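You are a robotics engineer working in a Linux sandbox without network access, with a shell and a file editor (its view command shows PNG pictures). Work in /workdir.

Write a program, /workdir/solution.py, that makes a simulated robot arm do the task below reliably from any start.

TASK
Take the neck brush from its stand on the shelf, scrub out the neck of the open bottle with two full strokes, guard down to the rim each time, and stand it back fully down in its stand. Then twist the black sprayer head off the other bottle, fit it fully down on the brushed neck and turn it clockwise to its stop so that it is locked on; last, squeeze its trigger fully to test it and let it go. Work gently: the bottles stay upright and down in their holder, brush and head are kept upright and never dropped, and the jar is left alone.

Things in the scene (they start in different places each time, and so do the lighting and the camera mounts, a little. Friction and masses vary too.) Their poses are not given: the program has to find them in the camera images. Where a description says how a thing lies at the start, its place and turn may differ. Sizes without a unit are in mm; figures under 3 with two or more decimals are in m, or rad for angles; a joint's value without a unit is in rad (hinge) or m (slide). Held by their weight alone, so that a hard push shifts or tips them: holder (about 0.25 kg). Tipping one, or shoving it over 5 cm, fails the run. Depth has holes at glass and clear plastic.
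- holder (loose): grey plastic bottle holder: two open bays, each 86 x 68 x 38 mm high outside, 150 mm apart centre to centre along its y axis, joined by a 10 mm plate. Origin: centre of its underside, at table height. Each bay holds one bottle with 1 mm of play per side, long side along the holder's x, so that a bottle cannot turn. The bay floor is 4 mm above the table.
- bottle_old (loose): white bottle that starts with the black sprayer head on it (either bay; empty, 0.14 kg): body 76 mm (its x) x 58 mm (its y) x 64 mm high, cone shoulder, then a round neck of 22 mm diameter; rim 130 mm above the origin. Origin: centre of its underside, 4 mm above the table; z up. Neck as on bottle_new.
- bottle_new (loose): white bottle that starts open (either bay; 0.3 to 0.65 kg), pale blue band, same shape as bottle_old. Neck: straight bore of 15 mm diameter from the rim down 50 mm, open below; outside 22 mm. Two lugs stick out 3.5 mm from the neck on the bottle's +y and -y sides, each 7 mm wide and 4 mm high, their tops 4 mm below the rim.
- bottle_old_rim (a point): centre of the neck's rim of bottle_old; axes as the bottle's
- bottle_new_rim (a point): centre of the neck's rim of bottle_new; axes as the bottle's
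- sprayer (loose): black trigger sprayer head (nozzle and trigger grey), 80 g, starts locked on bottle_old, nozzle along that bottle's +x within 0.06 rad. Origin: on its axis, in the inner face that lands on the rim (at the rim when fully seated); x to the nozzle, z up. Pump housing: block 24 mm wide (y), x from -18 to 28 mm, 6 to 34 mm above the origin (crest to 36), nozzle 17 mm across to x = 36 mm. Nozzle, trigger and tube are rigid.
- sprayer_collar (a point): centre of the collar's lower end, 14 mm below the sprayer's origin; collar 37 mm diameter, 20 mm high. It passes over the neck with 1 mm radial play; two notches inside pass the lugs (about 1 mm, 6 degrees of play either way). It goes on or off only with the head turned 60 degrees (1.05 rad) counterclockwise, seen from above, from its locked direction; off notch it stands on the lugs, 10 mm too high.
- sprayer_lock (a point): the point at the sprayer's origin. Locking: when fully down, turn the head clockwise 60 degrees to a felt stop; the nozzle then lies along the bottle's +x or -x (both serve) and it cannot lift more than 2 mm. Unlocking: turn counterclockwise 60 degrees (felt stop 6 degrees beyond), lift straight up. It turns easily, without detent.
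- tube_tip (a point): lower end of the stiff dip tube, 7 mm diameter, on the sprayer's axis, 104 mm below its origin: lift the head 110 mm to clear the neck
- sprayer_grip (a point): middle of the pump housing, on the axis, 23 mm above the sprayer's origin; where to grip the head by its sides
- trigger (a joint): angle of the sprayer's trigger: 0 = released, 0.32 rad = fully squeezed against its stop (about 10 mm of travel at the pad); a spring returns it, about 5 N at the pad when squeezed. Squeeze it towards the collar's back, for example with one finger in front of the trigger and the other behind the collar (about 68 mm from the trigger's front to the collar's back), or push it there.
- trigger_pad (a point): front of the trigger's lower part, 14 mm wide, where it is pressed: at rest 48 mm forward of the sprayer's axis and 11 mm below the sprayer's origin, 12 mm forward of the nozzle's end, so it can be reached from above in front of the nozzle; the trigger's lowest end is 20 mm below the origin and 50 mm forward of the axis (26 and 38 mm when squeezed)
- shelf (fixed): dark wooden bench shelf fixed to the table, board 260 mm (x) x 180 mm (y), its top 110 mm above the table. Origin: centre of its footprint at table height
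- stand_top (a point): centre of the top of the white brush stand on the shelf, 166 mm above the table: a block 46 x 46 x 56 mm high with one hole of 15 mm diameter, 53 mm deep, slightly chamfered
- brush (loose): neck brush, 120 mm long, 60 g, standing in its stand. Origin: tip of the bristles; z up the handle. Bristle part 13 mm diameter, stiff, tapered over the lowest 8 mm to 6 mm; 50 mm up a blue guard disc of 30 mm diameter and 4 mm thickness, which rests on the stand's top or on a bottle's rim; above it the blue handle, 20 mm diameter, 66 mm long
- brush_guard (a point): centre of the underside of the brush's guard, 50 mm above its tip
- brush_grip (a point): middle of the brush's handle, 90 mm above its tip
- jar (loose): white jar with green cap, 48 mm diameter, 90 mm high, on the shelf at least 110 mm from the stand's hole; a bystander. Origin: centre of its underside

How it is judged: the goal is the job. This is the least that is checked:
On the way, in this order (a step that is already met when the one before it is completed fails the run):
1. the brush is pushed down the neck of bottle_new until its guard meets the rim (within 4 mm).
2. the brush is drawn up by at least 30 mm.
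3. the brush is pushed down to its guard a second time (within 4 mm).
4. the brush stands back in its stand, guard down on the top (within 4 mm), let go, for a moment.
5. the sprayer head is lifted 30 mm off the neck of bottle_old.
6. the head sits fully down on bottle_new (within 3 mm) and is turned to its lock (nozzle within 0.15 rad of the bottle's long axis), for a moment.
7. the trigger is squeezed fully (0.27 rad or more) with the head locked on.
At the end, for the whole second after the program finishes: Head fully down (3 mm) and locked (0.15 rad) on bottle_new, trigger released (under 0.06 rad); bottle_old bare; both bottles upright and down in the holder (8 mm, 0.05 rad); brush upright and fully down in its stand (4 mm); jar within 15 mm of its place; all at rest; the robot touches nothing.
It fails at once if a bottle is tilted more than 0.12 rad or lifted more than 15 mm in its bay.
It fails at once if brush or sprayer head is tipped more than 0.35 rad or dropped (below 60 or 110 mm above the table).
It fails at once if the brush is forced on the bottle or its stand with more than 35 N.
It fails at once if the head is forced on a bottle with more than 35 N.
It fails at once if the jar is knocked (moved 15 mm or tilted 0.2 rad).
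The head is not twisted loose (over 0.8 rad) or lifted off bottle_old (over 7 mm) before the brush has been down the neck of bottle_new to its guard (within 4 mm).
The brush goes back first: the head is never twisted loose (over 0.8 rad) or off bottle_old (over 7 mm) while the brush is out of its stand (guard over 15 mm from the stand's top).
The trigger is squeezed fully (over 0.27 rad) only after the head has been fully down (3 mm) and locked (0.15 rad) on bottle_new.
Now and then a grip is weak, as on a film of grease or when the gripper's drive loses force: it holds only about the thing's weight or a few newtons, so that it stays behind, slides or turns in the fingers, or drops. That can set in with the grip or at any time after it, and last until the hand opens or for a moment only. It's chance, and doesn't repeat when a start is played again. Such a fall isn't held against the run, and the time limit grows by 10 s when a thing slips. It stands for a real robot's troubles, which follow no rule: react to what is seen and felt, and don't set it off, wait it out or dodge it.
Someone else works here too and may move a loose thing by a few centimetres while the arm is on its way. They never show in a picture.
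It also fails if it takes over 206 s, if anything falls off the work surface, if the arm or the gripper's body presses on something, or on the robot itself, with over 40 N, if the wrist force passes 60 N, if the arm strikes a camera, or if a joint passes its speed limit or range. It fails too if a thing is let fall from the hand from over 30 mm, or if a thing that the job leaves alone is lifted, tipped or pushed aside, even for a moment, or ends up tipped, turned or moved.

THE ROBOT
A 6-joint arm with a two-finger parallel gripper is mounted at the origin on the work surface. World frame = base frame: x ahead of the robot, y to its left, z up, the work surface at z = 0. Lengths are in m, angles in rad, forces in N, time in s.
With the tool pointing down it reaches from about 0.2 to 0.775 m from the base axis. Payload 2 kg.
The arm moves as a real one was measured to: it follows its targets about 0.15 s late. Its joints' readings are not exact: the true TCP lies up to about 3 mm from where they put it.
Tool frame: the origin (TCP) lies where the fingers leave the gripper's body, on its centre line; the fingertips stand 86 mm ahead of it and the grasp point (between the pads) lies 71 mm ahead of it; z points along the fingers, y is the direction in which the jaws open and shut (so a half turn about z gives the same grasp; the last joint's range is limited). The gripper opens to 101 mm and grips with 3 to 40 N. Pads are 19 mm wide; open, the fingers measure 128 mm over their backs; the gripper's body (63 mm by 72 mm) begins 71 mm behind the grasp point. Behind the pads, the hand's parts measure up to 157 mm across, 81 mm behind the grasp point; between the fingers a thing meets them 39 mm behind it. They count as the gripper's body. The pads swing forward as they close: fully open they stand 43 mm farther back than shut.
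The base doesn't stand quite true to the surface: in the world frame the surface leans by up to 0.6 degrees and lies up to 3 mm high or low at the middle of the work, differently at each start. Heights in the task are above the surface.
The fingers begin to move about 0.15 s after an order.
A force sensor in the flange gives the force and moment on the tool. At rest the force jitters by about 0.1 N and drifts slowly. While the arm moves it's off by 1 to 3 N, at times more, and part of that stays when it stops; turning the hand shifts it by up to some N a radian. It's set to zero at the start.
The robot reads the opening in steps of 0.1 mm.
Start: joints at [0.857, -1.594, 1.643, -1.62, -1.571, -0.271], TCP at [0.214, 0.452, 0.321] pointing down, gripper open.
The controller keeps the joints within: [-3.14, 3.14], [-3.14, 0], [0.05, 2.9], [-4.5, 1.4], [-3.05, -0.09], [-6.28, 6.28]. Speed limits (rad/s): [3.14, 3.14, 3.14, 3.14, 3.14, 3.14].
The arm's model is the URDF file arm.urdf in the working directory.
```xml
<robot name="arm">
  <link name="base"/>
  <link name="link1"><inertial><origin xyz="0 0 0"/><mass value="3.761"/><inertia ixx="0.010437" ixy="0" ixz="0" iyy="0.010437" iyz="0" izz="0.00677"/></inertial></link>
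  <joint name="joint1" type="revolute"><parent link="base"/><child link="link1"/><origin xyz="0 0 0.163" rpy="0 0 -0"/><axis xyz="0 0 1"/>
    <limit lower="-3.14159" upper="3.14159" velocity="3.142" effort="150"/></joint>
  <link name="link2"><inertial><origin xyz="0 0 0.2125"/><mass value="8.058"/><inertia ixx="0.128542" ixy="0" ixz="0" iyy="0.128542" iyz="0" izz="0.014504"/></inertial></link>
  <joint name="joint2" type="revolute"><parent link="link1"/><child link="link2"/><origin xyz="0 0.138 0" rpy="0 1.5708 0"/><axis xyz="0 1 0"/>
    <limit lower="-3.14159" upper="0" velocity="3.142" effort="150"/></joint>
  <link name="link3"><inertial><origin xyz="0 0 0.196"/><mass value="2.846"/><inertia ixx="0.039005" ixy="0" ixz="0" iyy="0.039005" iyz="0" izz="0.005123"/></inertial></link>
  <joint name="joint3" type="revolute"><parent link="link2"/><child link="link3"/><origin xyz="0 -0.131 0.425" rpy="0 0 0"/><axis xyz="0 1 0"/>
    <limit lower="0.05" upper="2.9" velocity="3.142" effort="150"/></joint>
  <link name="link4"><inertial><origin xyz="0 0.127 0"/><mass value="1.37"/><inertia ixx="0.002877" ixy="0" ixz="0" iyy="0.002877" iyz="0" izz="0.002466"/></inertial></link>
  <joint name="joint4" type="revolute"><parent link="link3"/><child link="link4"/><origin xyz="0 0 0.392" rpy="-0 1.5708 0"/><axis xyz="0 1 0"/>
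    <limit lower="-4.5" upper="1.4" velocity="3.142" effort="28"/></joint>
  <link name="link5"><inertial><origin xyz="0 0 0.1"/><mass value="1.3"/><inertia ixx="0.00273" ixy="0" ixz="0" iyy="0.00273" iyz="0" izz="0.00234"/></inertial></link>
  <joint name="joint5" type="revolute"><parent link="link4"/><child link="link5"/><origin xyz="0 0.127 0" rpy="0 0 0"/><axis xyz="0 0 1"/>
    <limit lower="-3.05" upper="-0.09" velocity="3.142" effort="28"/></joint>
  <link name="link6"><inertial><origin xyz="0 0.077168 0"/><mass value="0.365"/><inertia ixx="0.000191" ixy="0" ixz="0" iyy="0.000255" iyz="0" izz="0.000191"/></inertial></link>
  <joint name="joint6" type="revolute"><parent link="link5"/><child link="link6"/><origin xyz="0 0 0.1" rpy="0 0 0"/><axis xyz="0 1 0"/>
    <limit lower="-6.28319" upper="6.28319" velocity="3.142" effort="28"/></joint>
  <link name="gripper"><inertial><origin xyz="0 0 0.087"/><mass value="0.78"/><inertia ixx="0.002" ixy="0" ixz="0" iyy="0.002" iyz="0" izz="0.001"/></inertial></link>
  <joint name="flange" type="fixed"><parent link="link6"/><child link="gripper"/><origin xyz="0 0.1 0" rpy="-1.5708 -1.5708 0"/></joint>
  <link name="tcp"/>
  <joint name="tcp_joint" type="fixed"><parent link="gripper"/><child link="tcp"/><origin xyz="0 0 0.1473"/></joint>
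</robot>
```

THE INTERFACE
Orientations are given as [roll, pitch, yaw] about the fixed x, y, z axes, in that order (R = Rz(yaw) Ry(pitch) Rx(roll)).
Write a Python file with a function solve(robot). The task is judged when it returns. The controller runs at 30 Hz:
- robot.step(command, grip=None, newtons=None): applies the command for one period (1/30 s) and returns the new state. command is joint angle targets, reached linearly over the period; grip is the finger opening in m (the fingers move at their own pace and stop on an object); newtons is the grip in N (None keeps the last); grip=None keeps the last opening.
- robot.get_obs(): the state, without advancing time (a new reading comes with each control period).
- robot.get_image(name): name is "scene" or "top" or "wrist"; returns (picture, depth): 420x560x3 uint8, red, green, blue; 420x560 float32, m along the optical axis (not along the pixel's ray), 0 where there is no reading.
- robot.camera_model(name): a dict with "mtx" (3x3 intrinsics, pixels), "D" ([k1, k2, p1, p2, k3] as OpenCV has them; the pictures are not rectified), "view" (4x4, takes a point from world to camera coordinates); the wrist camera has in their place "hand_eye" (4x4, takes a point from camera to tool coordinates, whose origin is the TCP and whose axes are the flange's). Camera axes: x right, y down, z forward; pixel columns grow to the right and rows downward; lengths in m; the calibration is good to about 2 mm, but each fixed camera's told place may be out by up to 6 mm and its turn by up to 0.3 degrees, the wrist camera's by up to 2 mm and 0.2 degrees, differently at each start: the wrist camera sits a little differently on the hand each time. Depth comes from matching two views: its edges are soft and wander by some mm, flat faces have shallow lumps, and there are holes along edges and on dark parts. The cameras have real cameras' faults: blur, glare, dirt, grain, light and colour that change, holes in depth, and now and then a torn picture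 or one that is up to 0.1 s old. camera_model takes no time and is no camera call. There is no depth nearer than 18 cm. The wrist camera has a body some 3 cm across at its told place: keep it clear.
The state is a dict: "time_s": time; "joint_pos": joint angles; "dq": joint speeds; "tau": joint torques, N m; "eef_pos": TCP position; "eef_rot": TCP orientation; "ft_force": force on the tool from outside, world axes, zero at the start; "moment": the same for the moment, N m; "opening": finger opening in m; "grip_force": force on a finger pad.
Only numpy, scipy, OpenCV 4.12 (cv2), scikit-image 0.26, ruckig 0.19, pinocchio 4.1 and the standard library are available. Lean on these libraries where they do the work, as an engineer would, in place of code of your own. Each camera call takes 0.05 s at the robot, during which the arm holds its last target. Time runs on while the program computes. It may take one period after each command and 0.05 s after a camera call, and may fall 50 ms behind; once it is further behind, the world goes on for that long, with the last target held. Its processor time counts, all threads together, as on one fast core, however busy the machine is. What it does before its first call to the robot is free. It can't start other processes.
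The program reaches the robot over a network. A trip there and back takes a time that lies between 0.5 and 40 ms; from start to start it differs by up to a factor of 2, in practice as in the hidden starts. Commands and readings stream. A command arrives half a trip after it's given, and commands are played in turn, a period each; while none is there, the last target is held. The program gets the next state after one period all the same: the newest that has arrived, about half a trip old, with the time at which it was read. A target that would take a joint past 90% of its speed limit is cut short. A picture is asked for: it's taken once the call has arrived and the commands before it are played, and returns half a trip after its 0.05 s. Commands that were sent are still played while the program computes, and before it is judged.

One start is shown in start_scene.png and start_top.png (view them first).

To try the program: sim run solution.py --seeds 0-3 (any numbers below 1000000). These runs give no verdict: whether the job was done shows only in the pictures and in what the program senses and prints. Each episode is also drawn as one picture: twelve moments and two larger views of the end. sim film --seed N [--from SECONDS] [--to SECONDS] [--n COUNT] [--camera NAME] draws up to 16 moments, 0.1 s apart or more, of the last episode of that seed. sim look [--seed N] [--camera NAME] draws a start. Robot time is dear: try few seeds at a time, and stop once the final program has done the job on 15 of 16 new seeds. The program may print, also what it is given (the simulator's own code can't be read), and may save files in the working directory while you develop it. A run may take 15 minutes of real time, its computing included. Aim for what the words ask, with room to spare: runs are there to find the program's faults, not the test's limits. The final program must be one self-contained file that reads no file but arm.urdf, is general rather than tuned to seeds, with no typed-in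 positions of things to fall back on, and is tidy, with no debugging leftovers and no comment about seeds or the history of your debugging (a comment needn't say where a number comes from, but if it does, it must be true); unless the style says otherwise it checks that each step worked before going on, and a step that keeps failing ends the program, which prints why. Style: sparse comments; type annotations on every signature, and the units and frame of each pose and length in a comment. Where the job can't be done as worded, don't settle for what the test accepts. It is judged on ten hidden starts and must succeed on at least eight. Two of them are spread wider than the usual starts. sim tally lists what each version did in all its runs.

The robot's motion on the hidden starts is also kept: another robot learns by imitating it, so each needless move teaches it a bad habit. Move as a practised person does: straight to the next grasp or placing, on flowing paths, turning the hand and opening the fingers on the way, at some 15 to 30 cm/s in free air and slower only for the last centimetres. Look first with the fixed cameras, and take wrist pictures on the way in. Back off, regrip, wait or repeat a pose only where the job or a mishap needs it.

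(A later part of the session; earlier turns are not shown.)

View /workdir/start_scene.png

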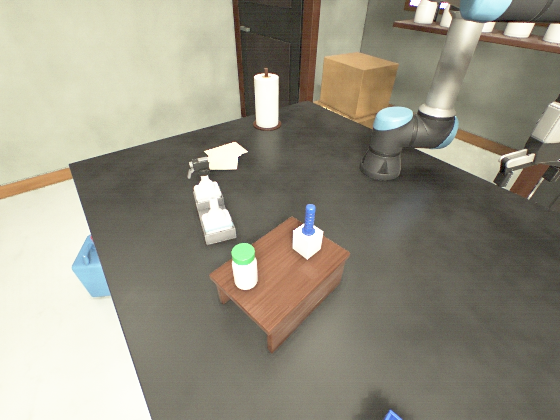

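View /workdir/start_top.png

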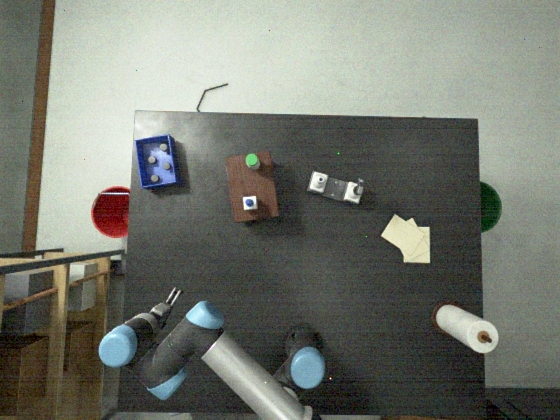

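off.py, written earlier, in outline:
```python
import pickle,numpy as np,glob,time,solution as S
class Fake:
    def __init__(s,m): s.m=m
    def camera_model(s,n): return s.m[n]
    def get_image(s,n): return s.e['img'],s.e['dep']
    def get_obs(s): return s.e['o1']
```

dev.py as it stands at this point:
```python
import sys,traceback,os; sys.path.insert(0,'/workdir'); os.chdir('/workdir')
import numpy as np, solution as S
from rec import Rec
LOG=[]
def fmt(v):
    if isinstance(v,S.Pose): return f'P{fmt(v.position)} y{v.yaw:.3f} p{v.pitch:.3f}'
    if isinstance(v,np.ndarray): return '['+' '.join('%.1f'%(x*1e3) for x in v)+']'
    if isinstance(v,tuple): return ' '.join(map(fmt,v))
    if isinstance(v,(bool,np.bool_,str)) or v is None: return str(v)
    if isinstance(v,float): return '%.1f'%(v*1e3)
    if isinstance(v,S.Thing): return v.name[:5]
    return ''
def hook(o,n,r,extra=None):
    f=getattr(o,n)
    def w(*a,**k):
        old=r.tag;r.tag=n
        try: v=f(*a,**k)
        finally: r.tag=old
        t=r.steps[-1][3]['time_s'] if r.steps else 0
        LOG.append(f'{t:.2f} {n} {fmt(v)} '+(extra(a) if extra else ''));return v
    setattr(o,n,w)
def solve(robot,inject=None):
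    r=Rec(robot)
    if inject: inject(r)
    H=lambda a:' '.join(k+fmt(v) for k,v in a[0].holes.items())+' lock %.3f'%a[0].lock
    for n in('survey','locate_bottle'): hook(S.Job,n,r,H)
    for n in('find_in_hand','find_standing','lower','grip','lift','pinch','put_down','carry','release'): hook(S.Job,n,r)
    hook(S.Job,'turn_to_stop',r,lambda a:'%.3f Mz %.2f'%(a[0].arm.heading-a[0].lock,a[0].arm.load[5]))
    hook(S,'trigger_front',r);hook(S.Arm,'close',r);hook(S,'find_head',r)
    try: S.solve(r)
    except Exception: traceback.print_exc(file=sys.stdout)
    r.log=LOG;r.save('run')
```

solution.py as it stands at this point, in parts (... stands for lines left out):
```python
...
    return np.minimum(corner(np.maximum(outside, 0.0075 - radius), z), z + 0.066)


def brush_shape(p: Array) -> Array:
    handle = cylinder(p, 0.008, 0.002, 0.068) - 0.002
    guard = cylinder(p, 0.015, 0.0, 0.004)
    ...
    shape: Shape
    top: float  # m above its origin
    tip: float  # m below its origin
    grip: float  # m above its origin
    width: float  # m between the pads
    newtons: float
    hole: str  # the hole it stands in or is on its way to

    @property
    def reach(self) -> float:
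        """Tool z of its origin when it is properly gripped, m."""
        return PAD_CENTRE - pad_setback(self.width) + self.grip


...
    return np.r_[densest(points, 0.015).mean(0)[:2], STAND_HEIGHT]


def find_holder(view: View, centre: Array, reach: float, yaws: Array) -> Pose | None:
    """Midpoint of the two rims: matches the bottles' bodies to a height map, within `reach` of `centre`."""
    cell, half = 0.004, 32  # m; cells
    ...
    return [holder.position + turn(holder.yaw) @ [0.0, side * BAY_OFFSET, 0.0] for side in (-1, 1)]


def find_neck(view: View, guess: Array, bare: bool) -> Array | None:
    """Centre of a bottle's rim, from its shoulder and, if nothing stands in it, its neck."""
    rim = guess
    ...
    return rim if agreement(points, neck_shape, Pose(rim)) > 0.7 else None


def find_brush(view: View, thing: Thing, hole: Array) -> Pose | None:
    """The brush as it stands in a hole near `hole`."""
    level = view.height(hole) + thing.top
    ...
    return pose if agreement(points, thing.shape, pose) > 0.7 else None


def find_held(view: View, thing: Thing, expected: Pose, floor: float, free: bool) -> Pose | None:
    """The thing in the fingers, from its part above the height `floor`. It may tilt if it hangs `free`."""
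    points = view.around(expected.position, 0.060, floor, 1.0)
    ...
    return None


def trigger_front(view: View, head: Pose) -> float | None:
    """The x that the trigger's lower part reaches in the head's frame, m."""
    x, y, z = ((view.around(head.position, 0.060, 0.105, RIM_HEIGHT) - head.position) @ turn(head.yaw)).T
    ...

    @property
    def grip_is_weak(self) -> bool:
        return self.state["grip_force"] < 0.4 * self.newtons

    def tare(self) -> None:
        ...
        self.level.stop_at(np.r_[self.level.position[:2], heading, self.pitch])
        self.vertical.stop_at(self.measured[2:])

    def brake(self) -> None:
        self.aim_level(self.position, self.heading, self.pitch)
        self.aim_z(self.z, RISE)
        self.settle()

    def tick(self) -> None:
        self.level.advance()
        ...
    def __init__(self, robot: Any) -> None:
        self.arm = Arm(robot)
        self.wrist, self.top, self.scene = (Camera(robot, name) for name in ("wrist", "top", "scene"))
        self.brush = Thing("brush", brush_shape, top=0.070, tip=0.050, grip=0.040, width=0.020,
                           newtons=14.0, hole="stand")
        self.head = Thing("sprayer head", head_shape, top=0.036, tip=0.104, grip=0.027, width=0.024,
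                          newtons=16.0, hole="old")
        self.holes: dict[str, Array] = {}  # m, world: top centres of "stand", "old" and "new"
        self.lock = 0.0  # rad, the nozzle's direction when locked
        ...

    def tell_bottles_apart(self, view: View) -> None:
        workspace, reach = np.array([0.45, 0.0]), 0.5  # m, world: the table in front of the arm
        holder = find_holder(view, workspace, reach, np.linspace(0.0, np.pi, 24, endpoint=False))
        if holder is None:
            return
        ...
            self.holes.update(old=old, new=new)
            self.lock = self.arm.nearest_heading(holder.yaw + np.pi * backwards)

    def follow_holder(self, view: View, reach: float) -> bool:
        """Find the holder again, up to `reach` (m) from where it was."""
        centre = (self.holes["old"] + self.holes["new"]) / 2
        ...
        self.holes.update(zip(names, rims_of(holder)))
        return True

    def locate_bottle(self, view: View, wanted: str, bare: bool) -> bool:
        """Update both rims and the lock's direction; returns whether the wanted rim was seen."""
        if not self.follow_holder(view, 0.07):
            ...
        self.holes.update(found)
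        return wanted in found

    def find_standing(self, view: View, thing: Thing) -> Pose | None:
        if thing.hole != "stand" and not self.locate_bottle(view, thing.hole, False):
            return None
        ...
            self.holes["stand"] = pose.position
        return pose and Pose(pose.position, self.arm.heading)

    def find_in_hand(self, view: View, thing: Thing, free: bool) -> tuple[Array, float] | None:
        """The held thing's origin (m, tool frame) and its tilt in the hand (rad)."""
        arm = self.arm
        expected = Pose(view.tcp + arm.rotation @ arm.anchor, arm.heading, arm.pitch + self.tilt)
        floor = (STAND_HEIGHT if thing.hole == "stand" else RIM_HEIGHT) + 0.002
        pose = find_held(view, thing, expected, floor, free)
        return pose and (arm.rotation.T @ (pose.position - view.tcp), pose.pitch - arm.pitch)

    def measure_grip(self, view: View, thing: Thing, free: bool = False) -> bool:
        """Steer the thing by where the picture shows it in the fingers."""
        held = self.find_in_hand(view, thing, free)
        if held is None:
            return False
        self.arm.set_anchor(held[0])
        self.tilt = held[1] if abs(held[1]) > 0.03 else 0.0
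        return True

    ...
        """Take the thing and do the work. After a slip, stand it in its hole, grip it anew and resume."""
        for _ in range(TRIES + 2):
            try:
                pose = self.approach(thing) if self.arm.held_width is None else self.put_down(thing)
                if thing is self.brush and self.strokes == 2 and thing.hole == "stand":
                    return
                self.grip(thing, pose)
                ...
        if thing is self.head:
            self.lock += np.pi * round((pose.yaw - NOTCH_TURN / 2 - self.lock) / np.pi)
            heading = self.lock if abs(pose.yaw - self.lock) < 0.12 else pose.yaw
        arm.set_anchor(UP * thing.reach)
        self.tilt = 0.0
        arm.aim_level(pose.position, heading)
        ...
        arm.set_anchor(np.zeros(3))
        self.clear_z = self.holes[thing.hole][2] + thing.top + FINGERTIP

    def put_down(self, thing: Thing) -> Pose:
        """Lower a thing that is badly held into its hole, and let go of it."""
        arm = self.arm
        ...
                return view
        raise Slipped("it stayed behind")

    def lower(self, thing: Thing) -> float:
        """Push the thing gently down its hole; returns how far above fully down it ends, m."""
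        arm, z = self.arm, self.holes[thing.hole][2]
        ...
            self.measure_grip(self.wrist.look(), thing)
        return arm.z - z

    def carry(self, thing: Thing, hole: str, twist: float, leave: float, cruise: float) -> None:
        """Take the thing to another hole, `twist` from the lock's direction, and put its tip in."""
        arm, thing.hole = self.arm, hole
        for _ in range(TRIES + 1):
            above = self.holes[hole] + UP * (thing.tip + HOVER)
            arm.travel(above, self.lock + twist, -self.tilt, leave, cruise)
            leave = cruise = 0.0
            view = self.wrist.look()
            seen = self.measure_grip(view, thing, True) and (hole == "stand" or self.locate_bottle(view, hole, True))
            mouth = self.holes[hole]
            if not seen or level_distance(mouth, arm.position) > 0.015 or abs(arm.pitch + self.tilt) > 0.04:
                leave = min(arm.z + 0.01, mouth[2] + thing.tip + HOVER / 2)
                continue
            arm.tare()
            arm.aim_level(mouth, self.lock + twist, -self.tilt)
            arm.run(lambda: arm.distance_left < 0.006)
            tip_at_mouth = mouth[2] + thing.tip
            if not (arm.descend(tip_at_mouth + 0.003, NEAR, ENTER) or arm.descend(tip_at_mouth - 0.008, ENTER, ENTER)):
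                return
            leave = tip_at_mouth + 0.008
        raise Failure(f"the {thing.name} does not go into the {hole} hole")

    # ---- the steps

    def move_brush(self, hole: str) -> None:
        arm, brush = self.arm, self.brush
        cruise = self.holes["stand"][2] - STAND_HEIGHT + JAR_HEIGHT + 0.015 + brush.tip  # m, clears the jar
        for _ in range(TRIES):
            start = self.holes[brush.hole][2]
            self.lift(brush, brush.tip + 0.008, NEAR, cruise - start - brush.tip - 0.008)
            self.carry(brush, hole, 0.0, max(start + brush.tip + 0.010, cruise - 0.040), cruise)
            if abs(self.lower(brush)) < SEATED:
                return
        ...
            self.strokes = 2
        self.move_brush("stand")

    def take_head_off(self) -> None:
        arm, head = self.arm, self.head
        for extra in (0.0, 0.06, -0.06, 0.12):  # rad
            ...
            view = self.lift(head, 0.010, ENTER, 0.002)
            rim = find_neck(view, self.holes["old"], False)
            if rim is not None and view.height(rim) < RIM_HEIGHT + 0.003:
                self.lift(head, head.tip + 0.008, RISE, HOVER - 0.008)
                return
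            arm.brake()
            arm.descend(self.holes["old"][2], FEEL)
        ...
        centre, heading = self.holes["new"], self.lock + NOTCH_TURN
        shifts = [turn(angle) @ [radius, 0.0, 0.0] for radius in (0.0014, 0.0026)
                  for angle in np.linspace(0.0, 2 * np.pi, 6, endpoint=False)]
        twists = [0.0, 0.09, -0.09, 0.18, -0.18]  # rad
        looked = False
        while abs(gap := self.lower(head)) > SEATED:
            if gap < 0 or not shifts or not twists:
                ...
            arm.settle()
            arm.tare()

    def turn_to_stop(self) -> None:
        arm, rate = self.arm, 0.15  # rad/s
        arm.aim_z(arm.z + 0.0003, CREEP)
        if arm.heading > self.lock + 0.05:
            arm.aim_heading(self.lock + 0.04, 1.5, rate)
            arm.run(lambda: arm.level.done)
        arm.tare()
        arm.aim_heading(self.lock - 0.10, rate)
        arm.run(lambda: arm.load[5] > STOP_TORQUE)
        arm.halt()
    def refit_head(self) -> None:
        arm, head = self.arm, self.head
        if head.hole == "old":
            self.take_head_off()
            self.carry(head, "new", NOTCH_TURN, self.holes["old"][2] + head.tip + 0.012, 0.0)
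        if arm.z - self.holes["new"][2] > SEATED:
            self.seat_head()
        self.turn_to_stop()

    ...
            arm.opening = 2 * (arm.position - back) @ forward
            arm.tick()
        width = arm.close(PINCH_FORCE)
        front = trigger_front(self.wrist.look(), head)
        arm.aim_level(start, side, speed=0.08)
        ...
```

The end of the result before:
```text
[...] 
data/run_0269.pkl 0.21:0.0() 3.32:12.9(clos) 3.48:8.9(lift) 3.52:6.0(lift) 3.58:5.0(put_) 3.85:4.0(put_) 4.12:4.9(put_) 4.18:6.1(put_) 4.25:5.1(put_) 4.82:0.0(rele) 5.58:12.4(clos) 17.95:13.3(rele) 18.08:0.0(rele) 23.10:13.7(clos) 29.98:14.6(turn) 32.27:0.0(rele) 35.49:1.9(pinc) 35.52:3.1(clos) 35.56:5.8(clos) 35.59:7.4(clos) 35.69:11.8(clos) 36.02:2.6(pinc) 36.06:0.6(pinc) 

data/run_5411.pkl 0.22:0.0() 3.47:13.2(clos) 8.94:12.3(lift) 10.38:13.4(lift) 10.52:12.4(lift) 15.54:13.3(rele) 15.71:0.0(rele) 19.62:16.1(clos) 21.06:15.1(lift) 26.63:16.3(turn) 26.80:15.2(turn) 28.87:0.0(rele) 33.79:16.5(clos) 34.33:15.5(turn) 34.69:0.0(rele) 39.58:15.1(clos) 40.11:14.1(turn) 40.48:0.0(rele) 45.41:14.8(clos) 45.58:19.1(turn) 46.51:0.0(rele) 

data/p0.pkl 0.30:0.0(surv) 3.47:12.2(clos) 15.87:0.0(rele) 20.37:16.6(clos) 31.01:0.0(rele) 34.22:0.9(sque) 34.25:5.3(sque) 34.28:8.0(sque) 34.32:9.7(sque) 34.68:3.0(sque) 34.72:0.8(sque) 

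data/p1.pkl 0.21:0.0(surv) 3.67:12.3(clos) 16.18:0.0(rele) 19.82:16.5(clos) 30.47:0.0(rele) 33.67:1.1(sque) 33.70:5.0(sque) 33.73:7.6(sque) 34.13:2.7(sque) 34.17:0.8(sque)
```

```bash
cd /workdir; cat > t3.py <<'E'
from off import *
import cv2
h=S.Thing('h',S.head_shape,.036,.104,.027,.024,16,'old')
d=pickle.load(open('data/weak_b.pkl','rb'));F=Fake(d['m']);c=S.Camera(F,'wrist');I=d['imgs'];F.e=I[0];c.align_to_fingers()
for i in (9,10,11,12,13):
    F.e=I[i];v=c.look();hd=I[i]['o1']['eef_rot'][2]-np.pi;R=S.tool_rotation(hd,0)
    p=S.find_held(v,h,S.Pose(v.tcp+R@[0,0,h.reach],hd,0),.136,True);print(i,p and (R.T@(p.position-v.tcp)*1e3,p.pitch))
def body(p):
    x,y,z=p.T
    return S.corner(abs(x)-.030,abs(y)-.021,z+.066+.007)-.007
def yaw1(v,rim,g):
    P=v.around(rim,.052,.050,.072);P=P[np.hypot(*(P-rim)[:,:2].T)>.029]
    r=cv2.minAreaRect((P[:,:2]-rim[:2]).astype('f')*1e3);a=g+S.wrap(np.radians(r[2])-g,np.pi/2)
    q=S.fit_shape(S.thin(P,600),body,S.Pose(rim,g),yaw=True)
    return a,q.yaw,S.agreement(P,body,q)
for f,L,rims in(('run_2500',.068,[[.5479,-.1528,.133],[.538,-.004,.134]]),('run_5411',-.115,[[.4713,-.1856,.131],[.489,-.0367,.133]]),('run_0269',-.237,[[.626,-.0337,.137],[.5905,-.179,.137]]),('p1',.285,[[.574,-.025,.135],[.533,.1195,.135]])):
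    d=pickle.load(open(f'data/{f}.pkl','rb'));F=Fake(d['m']);c=S.Camera(F,'wrist');I=d['imgs'];F.e=I[0];c.align_to_fingers()
    for i,e in enumerate(I[:18]):
        for k,r in enumerate(np.array(rims)):
            if e['cam']=='wrist' and S.level_distance(e['o1']['eef_pos'],r)<.03 and e['o1']['eef_pos'][2]>.255:
                F.e=e;v=c.look();a,b,g=yaw1(v,r,L+.15);print(f,i,k,e['tag'],'view %.1f rect %.3f sdf %.3f %.2f'%(S.wrap(e['o1']['eef_rot'][2]-np.pi-L),a-L,b-L,g))
E
OMP_NUM_THREADS=1 python3 t3.py
```

```text
9 (array([ 0.5,  0.1, 97.8]), np.float64(0.22988892965714036))
10 (array([-0. ,  0.2, 97.5]), np.float64(0.04196950478095306))
11 (array([-0.2,  0.1, 97.2]), np.float64(0.04609511819092826))
12 (array([  3.9,   0.1, 102. ]), np.float64(0.26570065878439963))
13 (array([  8.8,  -0.1, 116.6]), np.float64(0.30217299517276897))
run_2500 4 0 carry view -0.1 rect -0.009 sdf -0.002 0.91
run_2500 5 0 lift view -0.0 rect -0.003 sdf 0.006 0.92
run_2500 6 0 lift view -0.0 rect -0.025 sdf -0.003 0.92
run_2500 8 1  view -0.0 rect 0.003 sdf -0.010 0.93
run_2500 10 1 lift view 1.0 rect 0.006 sdf -0.010 0.89
run_2500 11 0 carry view 1.0 rect -0.017 sdf -0.010 0.87
run_2500 12 0 carry view 1.0 rect -0.028 sdf -0.011 0.90
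run_2500 13 0  view -1.6 rect -0.035 sdf -0.050 0.89
run_2500 14 0  view -0.5 rect -0.029 sdf -0.029 0.91
run_2500 15 0  view -1.6 rect -0.013 sdf -0.046 0.89
run_2500 16 0  view -0.4 rect -0.021 sdf -0.032 0.91
run_2500 17 0  view -1.6 rect -0.039 sdf -0.038 0.89
run_5411 4 0 carry view -0.0 rect 0.006 sdf 0.002 0.88
run_5411 5 0 lift view -0.0 rect -0.002 sdf 0.004 0.90
run_5411 6 0 lift view -0.0 rect -0.005 sdf 0.013 0.90
run_5411 8 1  view -0.0 rect 0.002 sdf 0.009 0.91
run_5411 10 1 lift view 1.0 rect -0.017 sdf 0.006 0.91
run_5411 11 0 carry view 1.0 rect -0.008 sdf -0.001 0.88
run_5411 12 0  view -1.6 rect -0.012 sdf -0.034 0.91
run_5411 13 0  view -0.4 rect -0.016 sdf -0.018 0.92
run_5411 14 0  view -1.6 rect -0.011 sdf -0.040 0.91
run_5411 15 0  view -0.4 rect -0.015 sdf -0.037 0.90
run_5411 16 0  view -1.6 rect -0.039 sdf -0.044 0.92
run_5411 17 0  view -0.4 rect -0.018 sdf -0.035 0.88
run_0269 5 0 carry view -0.0 rect 0.002 sdf 0.006 0.90
run_0269 6 0 lift view 0.0 rect 0.009 sdf -0.007 0.92
run_0269 7 0 lift view 0.0 rect -0.001 sdf 0.004 0.91
run_0269 9 1  view 0.0 rect 0.015 sdf 0.016 0.89
run_0269 11 1 lift view 1.0 rect 0.012 sdf 0.012 0.90
run_0269 12 0 carry view 1.0 rect -0.002 sdf -0.005 0.84
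run_0269 13 0  view -1.5 rect 0.008 sdf -0.006 0.91
run_0269 15 0  view -1.6 rect 0.015 sdf 0.006 0.90
p1 5 0 held view -0.0 rect 0.009 sdf -0.019 0.89
p1 6 0 seat True view -0.0 rect 0.003 sdf -0.000 0.91
p1 7 0 seat True view -0.0 rect -0.004 sdf 0.007 0.89
p1 9 1 release view 0.0 rect 0.013 sdf -0.002 0.92
p1 12 1 old neck view 1.1 rect 0.003 sdf -0.000 0.91
p1 13 0 held view 1.1 rect -0.026 sdf 0.010 0.89
p1 14 0 enter view 1.1 rect -0.008 sdf 0.001 0.91
p1 15 0 release view -1.5 rect 0.030 sdf -0.011 0.90
p1 17 0 squeezed view -1.6 rect 0.023 sdf -0.014 0.91
```

```bash
cd /workdir; cat > ed.py <<'E'
class Ed:
    def __enter__(s): s.s=open('/workdir/solution.py').read(); return s
    def __call__(s,a,b):
        assert s.s.count(a)==1,(s.s.count(a),a)
        s.s=s.s.replace(a,b)
    def between(s,a,b,new):
        assert s.s.count(a)==1,a
        i=s.s.index(a);j=s.s.index(b,i);s.s=s.s[:i]+new+s.s[j:]
    def __exit__(s,t,*a):
        if t is None: open('/workdir/solution.py','w').write(s.s)
E
python3 - <<'E'
from ed import Ed
with Ed() as R:
    R('''def brush_shape(''','''def body_shape(p: Array) -> Array:
    return corner(np.abs(p[:, 0]) - 0.030, np.abs(p[:, 1]) - 0.021, p[:, 2] + 0.073) - 0.007


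def brush_shape(''')
    R('''    grip: float  # m above its origin
''','''    grip: Array  # m, own frame: the point between the pads, above its centre of mass
''')
    R('''    def reach(self) -> float:
        """Tool z of its origin when it is properly gripped, m."""
        return PAD_CENTRE - pad_setback(self.width) + self.grip''','''    def anchor(self) -> Array:
        """Its origin when it is properly gripped, m, tool frame."""
        return self.grip + UP * (PAD_CENTRE - pad_setback(self.width))''')
    R.between('def find_holder(','def find_neck(','''def match_bottles(view: View, centre: Array, reach: float, yaws: Array, offset: float) -> Pose | None:
    """Match bottle bodies, `offset` (m) to either side of a point, to a height map within `reach` of `centre`."""
    cell, half = 0.004, 32  # m; cells
    size = 2 * (int(reach / cell) + half) + 1
    low = view.heights < 0.118
    index = np.round((view.points[low, :2] - centre[:2]) / cell).astype(int) + size // 2
    inside = (np.minimum(*index.T) >= 0) & (np.maximum(*index.T) < size)
    index, heights = index[inside], view.heights[low][inside]
    grid = np.zeros((size, size), np.float32)
    grid[tuple(index[(heights < 0.030) | (heights > 0.102)].T)] = -1
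    grid[tuple(index[(heights > 0.052) & (heights < 0.098)].T)] = 1
    x, y = np.mgrid[-half:half + 1, -half:half + 1] * cell
    best, found = 200.0 if offset else 100.0, None
    for yaw in yaws:
        along, across = x * np.cos(yaw) + y * np.sin(yaw), y * np.cos(yaw) - x * np.sin(yaw)
        gap = np.maximum(np.abs(along) - 0.038, np.abs(np.abs(across) - offset) - 0.029)
        template = (np.clip(-gap / cell, -1, 1) * (gap < 0.016)).astype(np.float32)
        scores = cv2.matchTemplate(grid, template, cv2.TM_CCORR)
        if scores.max() > best:
            peak = np.array(np.unravel_index(scores.argmax(), scores.shape)) + half - size // 2
            best, found = scores.max(), Pose(np.r_[centre[:2] + peak * cell, RIM_HEIGHT], yaw)
    return found


def rims_of(holder: Pose) -> list[Array]:
    return [holder.position + turn(holder.yaw) @ [0.0, side * BAY_OFFSET, 0.0] for side in (-1, 1)]


''')
    R('''def find_brush(''','''def find_bottle(view: View, guess: Pose, bare: bool) -> Pose | None:
    """A bottle's rim and yaw; it may have been moved some centimetres from `guess`."""
    body = match_bottles(view, guess.position, 0.068, guess.yaw + np.linspace(-0.3, 0.3, 3), 0.0)
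    rim = body and find_neck(view, body.position, bare)
    if rim is None:
        return None
    points = view.around(rim, 0.052, 0.050, 0.072)
    points = thin(points[np.linalg.norm(points[:, :2] - rim[:2], axis=1) > 0.029], 600)
    if len(points) < 150:
        return None
    body = fit_shape(points, body_shape, Pose(rim, body.yaw), yaw=True)
    return Pose(rim, body.yaw) if agreement(points, body_shape, body) > 0.7 else None


def find_brush(''')
    R.between('def find_held(','def trigger_front(','''def find_held(view: View, thing: Thing, expected: Pose, floor: float, hanging: bool) -> Pose | None:
    """The thing in the fingers, from its part above the height `floor`; it may have slid or pivoted.

    A slight tilt only shows when it is `hanging` clear of its hole.
    """
    points = view.around(expected.position, 0.060, floor, 1.0)
    across = (points - expected.position) @ turn(expected.yaw)[:, 1]
    points = points[(np.abs(across) < 0.020) & (np.linalg.norm(points - view.tcp, axis=1) > FINGERTIP + 0.002)]
    if len(points) < 80:
        return None
    points = thin(points, 500)
    pivot = expected.position + turn(expected.yaw, expected.pitch) @ thing.grip
    for tilts, free in ((np.zeros(1), hanging), (np.linspace(-0.35, 0.35, 15), True)):
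        guesses = [Pose(pivot - turn(expected.yaw, pitch) @ (thing.grip + UP * slide), expected.yaw, pitch)
                   for slide in np.arange(-0.012, 0.046, 0.002) for pitch in expected.pitch + tilts]
        pose = fit_shape(points, thing.shape, closest(points[::2], thing.shape, guesses), pitch=free)
        if agreement(points, thing.shape, pose) > 0.9:
            return pose
    return None


''')
    R('''< 0.4 * self.newtons''','''< 0.55 * self.newtons''')
    R('''    def brake(self) -> None:
        self.aim_level(self.position, self.heading, self.pitch)
        self.aim_z(self.z, RISE)
        self.settle()''','''    def brake(self) -> None:
        """Stop at the target last sent."""
        self.level.stop_at(self.level.position)
        self.vertical.stop_at(self.vertical.position)
        self.settle()''')
    R('''grip=0.040, width=0.020,
                           newtons=14.0, hole="stand")''','''grip=np.array([0.0, 0.0, 0.040]),
                           width=0.020, newtons=14.0, hole="stand")''')
    R('''grip=0.027, width=0.024,
                          newtons=16.0, hole="old")''','''grip=np.array([0.005, 0.0, 0.027]),
                          width=0.024, newtons=16.0, hole="old")''')
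    R('''find_holder(view, workspace, reach, np.linspace(0.0, np.pi, 24, endpoint=False))''','''match_bottles(view, workspace, reach, np.linspace(0.0, np.pi, 24, endpoint=False), BAY_OFFSET)''')
    R.between('    def follow_holder(','    def find_standing(','''    def place_holder(self, holder: Pose) -> None:
        across = turn(holder.yaw)[:, 1]
        names = sorted(("old", "new"), key=lambda name: self.holes[name] @ across)
        self.holes.update(zip(names, rims_of(holder)))
        self.lock = holder.yaw

    def locate_bottle(self, view: View, name: str, bare: bool) -> bool:
        """Update both rims and the lock's direction from a wrist view of one bottle, if it shows."""
        centre = (self.holes["old"] + self.holes["new"]) / 2
        bottle = find_bottle(view, Pose(self.holes[name], self.lock), bare)
        if bottle is None:
            yaws = self.lock + np.linspace(-0.6, 0.6, 13)
            if holder := match_bottles(self.scene.look(), centre, 0.15, yaws, BAY_OFFSET):
                self.place_holder(holder)
            return False
        side = np.sign((centre - self.holes[name]) @ turn(self.lock)[:, 1])
        self.place_holder(Pose(bottle.position + turn(bottle.yaw)[:, 1] * side * BAY_OFFSET, bottle.yaw))
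        return True

''')
    R('''thing: Thing, free: bool) -> tuple[Array, float] | None:''','''thing: Thing, hanging: bool) -> tuple[Array, float] | None:''')
    R('''expected, floor, free)''','''expected, floor, hanging)''')
    R('''thing: Thing, free: bool = False) -> bool:''','''thing: Thing, hanging: bool = False) -> bool:''')
    R('''self.find_in_hand(view, thing, free)''','''self.find_in_hand(view, thing, hanging)''')
    R('''abs(held[1]) > 0.03 else''','''abs(held[1]) > 0.028 else''')
    R('''                pose = self.approach(thing) if self.arm.held_width is None else self.put_down(thing)
''','''                pose = self.put_down(thing) if self.arm.held_width else None
                pose = pose or self.approach(thing)
''')
    R('''arm.set_anchor(UP * thing.reach)''','''arm.set_anchor(thing.anchor)''')
    R.between('    def put_down(','    def lower(','''    def put_down(self, thing: Thing) -> Pose | None:
        """Lower a badly held thing, its tip still in the hole, and let go. Returns its pose if it is fully down."""
        arm, hole = self.arm, self.holes[thing.hole]
        arm.brake()
        seen = self.measure_grip(self.wrist.look(), thing)
        if not seen:
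            arm.descend(hole[2], 2 * FEEL)
        elif arm.z > hole[2] + SEATED:
            self.lower(thing)
        pose = Pose(hole, arm.heading) if seen and abs(arm.z - hole[2]) < SEATED else None
        self.release(thing, GRIP_OPEN)
        return pose

    def lift(self, thing: Thing, height: float, speed: float, onward: float = 0.0) -> View:
        """Draw the thing `height` up its hole and see that it came along; the hand is bound `onward` further (m)."""
        arm, z = self.arm, self.holes[thing.hole][2] + height
        if np.linalg.norm(arm.anchor - thing.anchor) > 0.005 or abs(self.tilt) > 0.05:
            raise Slipped("it has shifted in the fingers")
        arm.aim_z(z + onward, speed)
        arm.run(lambda: arm.grip_is_weak or arm.z >= z)
        if arm.grip_is_weak:
            raise Slipped("the grip is weak")
        for _ in range(2):
            view = self.wrist.look()
            held = self.find_in_hand(view, thing, False)
            if held and abs(held[0][2] - arm.anchor[2]) < 0.0025 and abs(held[1] - self.tilt) < 0.035:
                return view
        raise Slipped("it slides in the fingers")

''')
    R.between('    def carry(','    # ---- the steps','''    def carry(self, thing: Thing, hole: str, twist: float, leave: float, cruise: float) -> None:
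        """Take the thing to another hole, `twist` (rad) from the lock's direction, and put its tip in."""
        arm, thing.hole = self.arm, hole
        pitch = -self.tilt
        for _ in range(TRIES + 1):
            arm.travel(self.holes[hole] + UP * (thing.tip + HOVER), self.lock + twist, pitch, leave, cruise)
            leave = cruise = 0.0
            view = self.wrist.look()
            seen = self.measure_grip(view, thing, True) and (hole == "stand" or self.locate_bottle(view, hole, True))
            mouth, heading, lean = self.holes[hole], self.lock + twist, pitch + self.tilt
            # A thing that has pivoted is righted with the wrist; one that goes on pivoting is fed in tip first.
            righting = not pitch and abs(lean) > 0.04
            if righting:
                pitch = -self.tilt
            if righting or not seen or level_distance(mouth, arm.position) > 0.015:
                leave = min(arm.z + 0.01, mouth[2] + thing.tip + HOVER / 2)
                continue
            arm.tare()
            arm.aim_level(mouth + turn(heading, lean) @ UP * thing.tip, heading, pitch)
            arm.run(lambda: arm.distance_left < (0.006 if arm.z > mouth[2] + thing.tip + HOVER / 2 else 0.0005))
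            entry = mouth[2] + thing.tip
            if not (arm.descend(entry + 0.003, NEAR, ENTER) or arm.descend(entry - 0.008, ENTER, ENTER)):
                arm.aim_level(mouth, heading, pitch, ENTER)
                return
            leave = entry + 0.008
        raise Failure(f"the {thing.name} does not go into the {hole} hole")

''')
    R('''            self.lift(brush, brush.tip + 0.008, NEAR, cruise - start - brush.tip - 0.008)
            self.carry(brush, hole, 0.0, max(start + brush.tip + 0.010, cruise - 0.040), cruise)''','''            self.lift(brush, brush.tip - 0.008, NEAR, cruise - start - brush.tip + 0.008)
            self.carry(brush, hole, 0.0, max(start + brush.tip + 0.015, cruise - 0.040), cruise)''')
    R('''    def take_head_off(self) -> None:''','''    def unlock_head(self) -> None:''')
    R('''                self.lift(head, head.tip + 0.008, RISE, HOVER - 0.008)
''','')
    R('''        twists = [0.0, 0.09, -0.09, 0.18, -0.18]  # rad
''','''        twists = [twist for twist in (0.0, 0.09, -0.09, 0.18, -0.18) if abs(heading + twist - arm.heading) > 0.03]
''')
    R('''        if arm.heading > self.lock + 0.05:
            arm.aim_heading(self.lock + 0.04, 1.5, rate)''','''        if arm.heading > self.lock + 0.03:
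            arm.aim_heading(self.lock + 0.005, 1.5, rate)''')
    R('self.lock - 0.10, rate','self.lock - 0.12, rate')
    R('''            self.take_head_off()
            self.carry(head, "new", NOTCH_TURN, self.holes["old"][2] + head.tip + 0.012, 0.0)''','''            rim = self.holes["old"]
            if arm.z < rim[2] + LUG_STOP / 2:
                self.unlock_head()
            self.lift(head, head.tip - 0.012, RISE, HOVER + 0.012)
            self.carry(head, "new", NOTCH_TURN, rim[2] + head.tip + 0.015, 0.0)''')
E
rm data/log_* data/run_*; sim run dev.py --seeds 2-9; cat > summ.py <<'E'
import glob,os,sys
for f in sorted(glob.glob('data/log_*'),key=os.path.getmtime)[-int(sys.argv[1]):]:
    L=[l.split(None,2) for l in open(f)]
    print(f[-8:-4],'end',L[-1][0])
    for k in('survey','locate_bottle'):
        for l in L:
            if l[1]==k: print('   ',l[0],l[2].strip())
    for k in('lower','turn_to_stop','close','trigger_front','find_in_hand','find_head'): print('   ',k,' | '.join(l[2].strip() for l in L if l[1]==k))
E
python3 summ.py 8
```

```text
seed 2: ran (34.31 s, 0.31 s of it while the program computed)
  peaks (forces smoothed over 0.04 s; joint_speed as a share of its limit): {'wrist_N': 8.89, 'joint_speed': 0.55}
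  printed:
    Done: neck scrubbed, head locked on the new bottle, trigger tested.
    saved 4940
seed 3: ran (46.88 s, 0.08 s of it while the program computed)
  peaks (forces smoothed over 0.04 s; joint_speed as a share of its limit): {'wrist_N': 22.85, 'joint_speed': 0.61}
  printed:
    The brush slipped: the grip is weak
    Stopped: the trigger does not go to its stop
    saved 2500
seed 4: ran (36.13 s, 0.23 s of it while the program computed)
  peaks (forces smoothed over 0.04 s; joint_speed as a share of its limit): {'wrist_N': 8.09, 'joint_speed': 0.55}
  printed:
    Done: neck scrubbed, head locked on the new bottle, trigger tested.
    saved 0269
seed 5: ran (36.41 s, 0.18 s of it while the program computed)
  peaks (forces smoothed over 0.04 s; joint_speed as a share of its limit): {'wrist_N': 11.09, 'joint_speed': 0.61}
  printed:
    The brush slipped: the grip is weak
    Done: neck scrubbed, head locked on the new bottle, trigger tested.
    saved 5411
seed 6: ran (37.59 s, 0.22 s of it while the program computed)
  peaks (forces smoothed over 0.04 s; joint_speed as a share of its limit): {'wrist_N': 9.87, 'joint_speed': 0.63}
  printed:
    Done: neck scrubbed, head locked on the new bottle, trigger tested.
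    saved 3911
seed 7: ran (33.32 s, 0.08 s of it while the program computed)
  peaks (forces smoothed over 0.04 s; joint_speed as a share of its limit): {'wrist_N': 9.42, 'joint_speed': 0.65}
  printed:
    Done: neck scrubbed, head locked on the new bottle, trigger tested.
    saved 7268
seed 8: ran (35.76 s, 0.23 s of it while the program computed)
  peaks (forces smoothed over 0.04 s; joint_speed as a share of its limit): {'wrist_N': 9.65, 'joint_speed': 0.64}
  printed:
    The brush slipped: the grip is weak
    The sprayer head slipped: the grip is weak
    Done: neck scrubbed, head locked on the new bottle, trigger tested.
    saved 2195
seed 9: ran (35.07 s, 0.17 s of it while the program computed)
  peaks (forces smoothed over 0.04 s; joint_speed as a share of its limit): {'wrist_N': 9.88, 'joint_speed': 0.6}
  printed:
    Done: neck scrubbed, head locked on the new bottle, trigger tested.
    saved 6908
seed 2 drawn, picture: /workdir/pics/film_25_2.png
seed 3 drawn, picture: /workdir/pics/film_25_3.png
seed 4 drawn, picture: /workdir/pics/film_25_4.png
seed 5 drawn, picture: /workdir/pics/film_25_5.png
seed 6 drawn, picture: /workdir/pics/film_25_6.png
seed 7 drawn, picture: /workdir/pics/film_25_7.png
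seed 8 drawn, picture: /workdir/pics/film_25_8.png
seed 9 drawn, picture: /workdir/pics/film_25_9.png
8 run
4940 end 32.83
    0.00 None stand[550.3 302.2 166.0] old[549.4 32.4 134.0] new[510.6 -112.4 134.0] lock -0.262
    6.87 True stand[544.6 308.0 167.9] old[542.3 35.5 133.4] new[507.8 -110.4 133.4] lock -0.232
    17.83 True stand[544.6 308.0 167.9] old[543.5 34.4 134.1] new[509.6 -111.7 134.1] lock -0.228
    22.78 True stand[544.6 308.0 167.9] old[541.5 35.5 133.7] new[506.7 -110.4 133.7] lock -0.234
    29.93 True stand[544.6 308.0 167.9] old[551.4 32.6 133.3] new[507.0 -110.7 133.3] lock -0.300
    32.83 True stand[544.6 308.0 167.9] old[545.3 33.6 133.6] new[506.1 -111.2 133.6] lock -0.265
    lower -0.6 | -0.5 | 0.1 | -0.9
    turn_to_stop None -0.079 Mz 0.07
    close 19.4 | 23.5 | 55.9
    trigger_front 37.0 | 45.2
    find_in_hand [-0.2 0.2 109.5] 0.0 | [0.0 0.2 109.4] 2.2 | [-0.0 0.4 109.5] 0.0 | [-0.1 0.3 109.4] 0.0 | [-0.0 0.4 109.5] -3.9 | [4.4 0.3 95.9] 0.0 | [4.5 0.2 95.8] 0.0 | [4.5 0.2 95.9] 14.5
    find_head P[543.7 33.9 133.7] y-0.193 p0.000 | P[507.0 -110.2 132.9] y-0.321 p0.000 | P[504.9 -110.6 133.0] y-0.280 p0.000
0269 end 34.66
    0.00 None stand[457.2 454.1 166.0] old[582.6 -180.4 134.0] new[621.4 -35.6 134.0] lock -0.262
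    6.97 True stand[456.5 458.9 168.7] old[592.4 -179.7 136.9] new[626.6 -33.6 136.9] lock -0.230
    19.65 True stand[456.5 458.9 168.7] old[589.8 -179.2 137.1] new[625.3 -33.4 137.1] lock -0.239
    24.55 True stand[456.5 458.9 168.7] old[591.0 -178.5 136.9] new[626.3 -32.8 136.9] lock -0.238
    31.73 True stand[456.5 458.9 168.7] old[587.1 -178.8 136.5] new[625.4 -33.7 136.5] lock -0.258
    34.66 True stand[456.5 458.9 168.7] old[590.6 -179.9 137.4] new[625.0 -33.9 137.4] lock -0.231
    lower -0.6 | -0.5 | -0.2 | -0.2
    turn_to_stop None -0.104 Mz 0.07
    close 19.4 | 24.0 | 55.4
    trigger_front 36.4 | 45.7
    find_in_hand [0.1 -0.0 109.5] 0.0 | [0.3 -0.3 109.7] 13.6 | [0.0 -0.0 109.6] 0.0 | [0.0 -0.3 109.5] 0.0 | [0.1 -0.0 109.7] 8.6 | [4.5 -0.3 95.7] 0.0 | [4.5 -0.1 95.7] 0.0 | [4.6 -0.3 95.6] 2.7
    find_head P[590.4 -179.2 136.6] y-0.189 p0.000 | P[624.9 -32.8 136.5] y-0.254 p0.000 | P[624.2 -33.4 136.7] y-0.242 p0.000
5411 end 34.94
    0.00 None stand[403.5 286.7 166.0] old[487.8 -37.6 134.0] new[468.2 -186.4 134.0] lock -0.131
    8.29 True stand[401.6 287.9 167.0] old[488.4 -36.2 130.8] new[472.3 -185.3 130.8] lock -0.108
    19.74 True stand[401.6 287.9 167.0] old[490.6 -36.9 132.0] new[473.1 -185.9 132.0] lock -0.117
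    24.63 True stand[401.6 287.9 167.0] old[488.9 -36.8 130.3] new[471.5 -185.8 130.3] lock -0.116
    31.94 True stand[401.6 287.9 167.0] old[495.3 -38.1 131.4] new[472.5 -186.4 131.4] lock -0.153
    34.94 True stand[401.6 287.9 167.0] old[492.8 -37.9 131.5] new[472.1 -186.5 131.5] lock -0.138
    lower 0.0 | 0.0 | -0.1 | -1.7
    turn_to_stop None -0.088 Mz 0.08
    close 19.4 | 19.4 | 23.7 | 56.2
    trigger_front 36.5 | 45.2
    find_in_hand [0.1 0.4 111.5] 0.0 | [-0.0 0.5 109.4] 0.0 | [0.1 0.2 109.4] 0.4 | [0.1 0.5 109.6] 0.0 | [0.2 0.4 109.5] 0.0 | [0.3 0.3 109.6] 6.5 | [4.2 0.1 95.6] 0.0 | [4.4 0.2 95.8] 0.0 | [4.3 0.1 95.6] 9.9
    find_head P[491.2 -37.2 131.9] y-0.069 p0.000 | P[472.1 -186.1 130.7] y-0.110 p0.000 | P[471.1 -185.7 130.9] y-0.103 p0.000
2500 end 45.49
    0.00 None stand[446.5 284.2 166.0] old[546.0 -9.0 134.0] new[546.0 -159.0 134.0] lock 0.000
    8.37 True stand[440.6 291.5 165.0] old[538.2 -3.3 133.2] new[547.9 -153.0 133.2] lock 0.065
    19.48 True stand[440.6 291.5 165.0] old[539.7 -3.8 133.5] new[550.0 -153.4 133.5] lock 0.069
    24.45 True stand[440.6 291.5 165.0] old[540.3 -3.9 133.4] new[548.2 -153.7 133.4] lock 0.052
    31.69 True stand[440.6 291.5 165.0] old[545.4 -2.8 133.8] new[548.7 -152.8 133.8] lock 0.022
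    34.64 True stand[440.6 291.5 165.0] old[542.0 -2.6 133.5] new[547.9 -152.5 133.5] lock 0.040
    37.56 True stand[440.6 291.5 165.0] old[542.8 -3.1 133.9] new[547.3 -153.1 133.9] lock 0.031
    40.52 True stand[440.6 291.5 165.0] old[542.4 -2.8 133.5] new[547.1 -152.7 133.5] lock 0.032
    43.48 True stand[440.6 291.5 165.0] old[542.2 -3.3 133.9] new[546.9 -153.2 133.9] lock 0.031
    lower -0.7 | -0.4 | -0.0 | -0.9
    turn_to_stop None -0.098 Mz 0.08
    close 19.4 | 19.4 | 23.7 | 57.2 | 56.8 | 56.3 | 56.5 | 56.6
    trigger_front 37.5 | 37.4 | 36.5 | 36.6 | 36.2
    find_in_hand [-0.2 -0.1 111.6] 0.0 | [-0.2 0.0 109.6] 0.0 | [-0.3 0.0 109.5] -10.8 | [-0.4 0.0 113.0] 0.0 | [-0.2 0.0 113.2] 0.0 | [-0.2 -0.1 113.2] 0.0 | [-0.4 0.0 113.1] -16.6 | [4.7 -0.3 95.9] 0.0 | [4.7 -0.3 96.0] 0.0 | [4.8 -0.4 96.1] -0.3
    find_head P[539.5 -4.0 133.0] y0.097 p0.000 | P[547.7 -152.3 132.8] y0.025 p0.000 | P[546.7 -153.2 133.0] y0.050 p0.000 | P[545.7 -153.2 132.9] y0.061 p0.000 | P[546.0 -153.2 132.9] y0.076 p0.000 | P[544.8 -153.3 132.8] y0.079 p0.000
7268 end 31.86
    0.00 None stand[477.1 194.2 166.0] old[572.2 -206.4 134.0] new[591.8 -57.6 134.0] lock -0.131
    6.07 True stand[476.8 200.7 169.9] old[570.5 -205.7 136.4] new[593.2 -57.4 136.4] lock -0.152
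    17.07 True stand[476.8 200.7 169.9] old[569.0 -205.5 134.9] new[590.5 -57.1 134.9] lock -0.144
    21.95 True stand[476.8 200.7 169.9] old[569.5 -205.3 136.7] new[593.6 -57.3 136.7] lock -0.161
    28.95 True stand[476.8 200.7 169.9] old[565.7 -204.4 136.7] new[593.4 -57.0 136.7] lock -0.186
    31.86 True stand[476.8 200.7 169.9] old[566.1 -204.9 137.1] new[592.9 -57.3 137.1] lock -0.180
    lower -0.4 | -0.4 | -0.3 | -0.6
    turn_to_stop None -0.074 Mz 0.07
    close 19.4 | 23.5 | 55.9
    trigger_front 36.5 | 45.5
    find_in_hand [-0.2 0.2 109.9] 0.0 | [-0.2 0.2 109.9] -3.6 | [-0.2 0.3 109.9] 0.0 | [-0.4 0.1 109.9] 0.0 | [-0.2 0.1 109.8] -2.6 | [4.1 -0.1 96.0] 0.0 | [4.4 -0.2 96.1] 0.0 | [4.3 0.0 96.0] -3.8
    find_head P[569.2 -206.2 134.8] y-0.128 p0.000 | P[592.8 -56.5 136.2] y-0.184 p0.000 | P[591.5 -57.5 136.4] y-0.143 p0.000
3911 end 36.14
    0.00 None stand[488.9 236.4 166.0] old[527.8 -37.6 134.0] new[508.2 -186.4 134.0] lock -0.131
    6.81 True stand[489.9 243.9 171.3] old[522.1 -35.3 138.9] new[512.5 -185.0 138.9] lock -0.064
    18.02 True stand[489.9 243.9 171.3] old[523.2 -35.6 138.7] new[514.0 -185.4 138.7] lock -0.061
    22.98 True stand[489.9 243.9 171.3] old[520.8 -35.8 138.4] new[512.7 -185.6 138.4] lock -0.054
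    30.19 True stand[489.9 243.9 171.3] old[528.0 -35.3 138.5] new[513.5 -184.6 138.5] lock -0.097
    33.17 True stand[489.9 243.9 171.3] old[526.9 -35.6 139.0] new[512.7 -184.9 139.0] lock -0.095
    36.14 True stand[489.9 243.9 171.3] old[525.1 -35.3 138.7] new[512.3 -184.8 138.7] lock -0.085
    lower -0.8 | -0.9 | -0.2 | -0.2
    turn_to_stop None -0.107 Mz 0.00
    close 19.4 | 23.8 | 56.8 | 56.0
    trigger_front 38.6 | 37.1 | 45.9
    find_in_hand [-0.0 -0.2 109.5] 0.0 | [0.4 -0.1 109.7] 20.6 | [-0.1 -0.0 109.4] 0.0 | [0.0 -0.0 109.4] 0.0 | [0.2 0.2 109.7] 23.1 | [4.7 0.5 96.0] 0.0 | [4.7 0.4 95.9] 0.0 | [4.8 0.2 96.1] 8.5
    find_head P[523.3 -35.5 138.4] y-0.018 p0.000 | P[512.5 -184.9 138.4] y-0.105 p0.000 | P[511.8 -185.2 138.4] y-0.080 p0.000 | P[511.4 -185.2 138.5] y-0.074 p0.000
2195 end 34.30
    0.00 None stand[451.5 209.1 166.0] old[579.8 -170.4 134.0] new[560.2 -21.6 134.0] lock 0.131
    7.67 True stand[447.2 215.2 167.0] old[581.6 -167.1 134.8] new[555.3 -19.4 134.8] lock 0.176
    18.41 True stand[447.2 215.2 167.0] old[581.8 -167.4 134.8] new[556.3 -19.6 134.8] lock 0.171
    24.23 True stand[447.2 215.2 167.0] old[583.7 -166.6 135.0] new[555.1 -19.3 135.0] lock 0.191
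    31.34 True stand[447.2 215.2 167.0] old[578.4 -168.3 135.4] new[556.0 -20.0 135.4] lock 0.150
    34.30 True stand[447.2 215.2 167.0] old[580.7 -168.1 135.5] new[556.0 -20.2 135.5] lock 0.165
    lower -0.1 | -0.0 | -0.1 | -0.4
    turn_to_stop None -0.088 Mz 0.08
    close 19.4 | 19.4 | 23.8 | 23.4 | 55.9
    trigger_front 37.0 | 45.8
    find_in_hand [-0.4 0.6 111.6] 0.0 | [-0.4 0.7 109.5] 0.0 | [-0.2 0.6 109.5] 13.0 | [-0.4 0.7 109.5] 0.0 | [-0.4 0.6 109.3] 0.0 | [-0.1 0.5 109.6] 15.8 | [4.9 0.3 95.5] 0.0 | [5.4 0.2 95.9] 0.0 | [5.5 0.6 95.9] 0.0 | [5.4 0.5 96.1] -1.1
    find_head P[581.8 -167.4 134.7] y0.215 p0.000 | P[555.1 -19.0 134.8] y0.146 p0.000 | P[555.6 -20.1 134.9] y0.178 p0.000
6908 end 33.62
    0.00 None stand[576.3 275.0 166.0] old[547.8 -166.4 134.0] new[528.2 -17.6 134.0] lock 0.131
    6.66 True stand[567.2 280.0 165.5] old[541.2 -169.5 135.1] new[515.5 -21.7 135.1] lock 0.172
    18.04 True stand[567.2 280.0 165.5] old[541.3 -169.5 135.8] new[514.2 -22.0 135.8] lock 0.182
    22.98 True stand[567.2 280.0 165.5] old[542.7 -169.9 134.8] new[515.8 -22.4 134.8] lock 0.180
    30.67 True stand[567.2 280.0 165.5] old[539.3 -168.8 135.0] new[517.2 -20.4 135.0] lock 0.148
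    33.62 True stand[567.2 280.0 165.5] old[540.1 -169.0 135.4] new[516.9 -20.8 135.4] lock 0.155
    lower -0.3 | -0.2 | -0.1 | -0.5
    turn_to_stop None -0.088 Mz 0.07
    close 19.4 | 23.7 | 55.6
    trigger_front 36.4 | 45.0
    find_in_hand [-0.5 0.3 109.4] 0.0 | [0.1 0.4 109.6] 20.4 | [-0.4 0.2 109.3] 0.0 | [-0.2 0.1 109.3] 0.0 | [-0.1 0.3 109.6] 22.5 | [5.9 0.2 95.8] 0.0 | [5.8 0.2 95.8] 0.0 | [5.7 0.2 96.1] 37.5 | [5.6 -0.0 92.7] 37.5
    find_head P[541.3 -169.6 135.2] y0.222 p0.000 | P[516.5 -20.5 134.9] y0.131 p0.000 | P[516.8 -21.2 135.1] y0.148 p0.000
```

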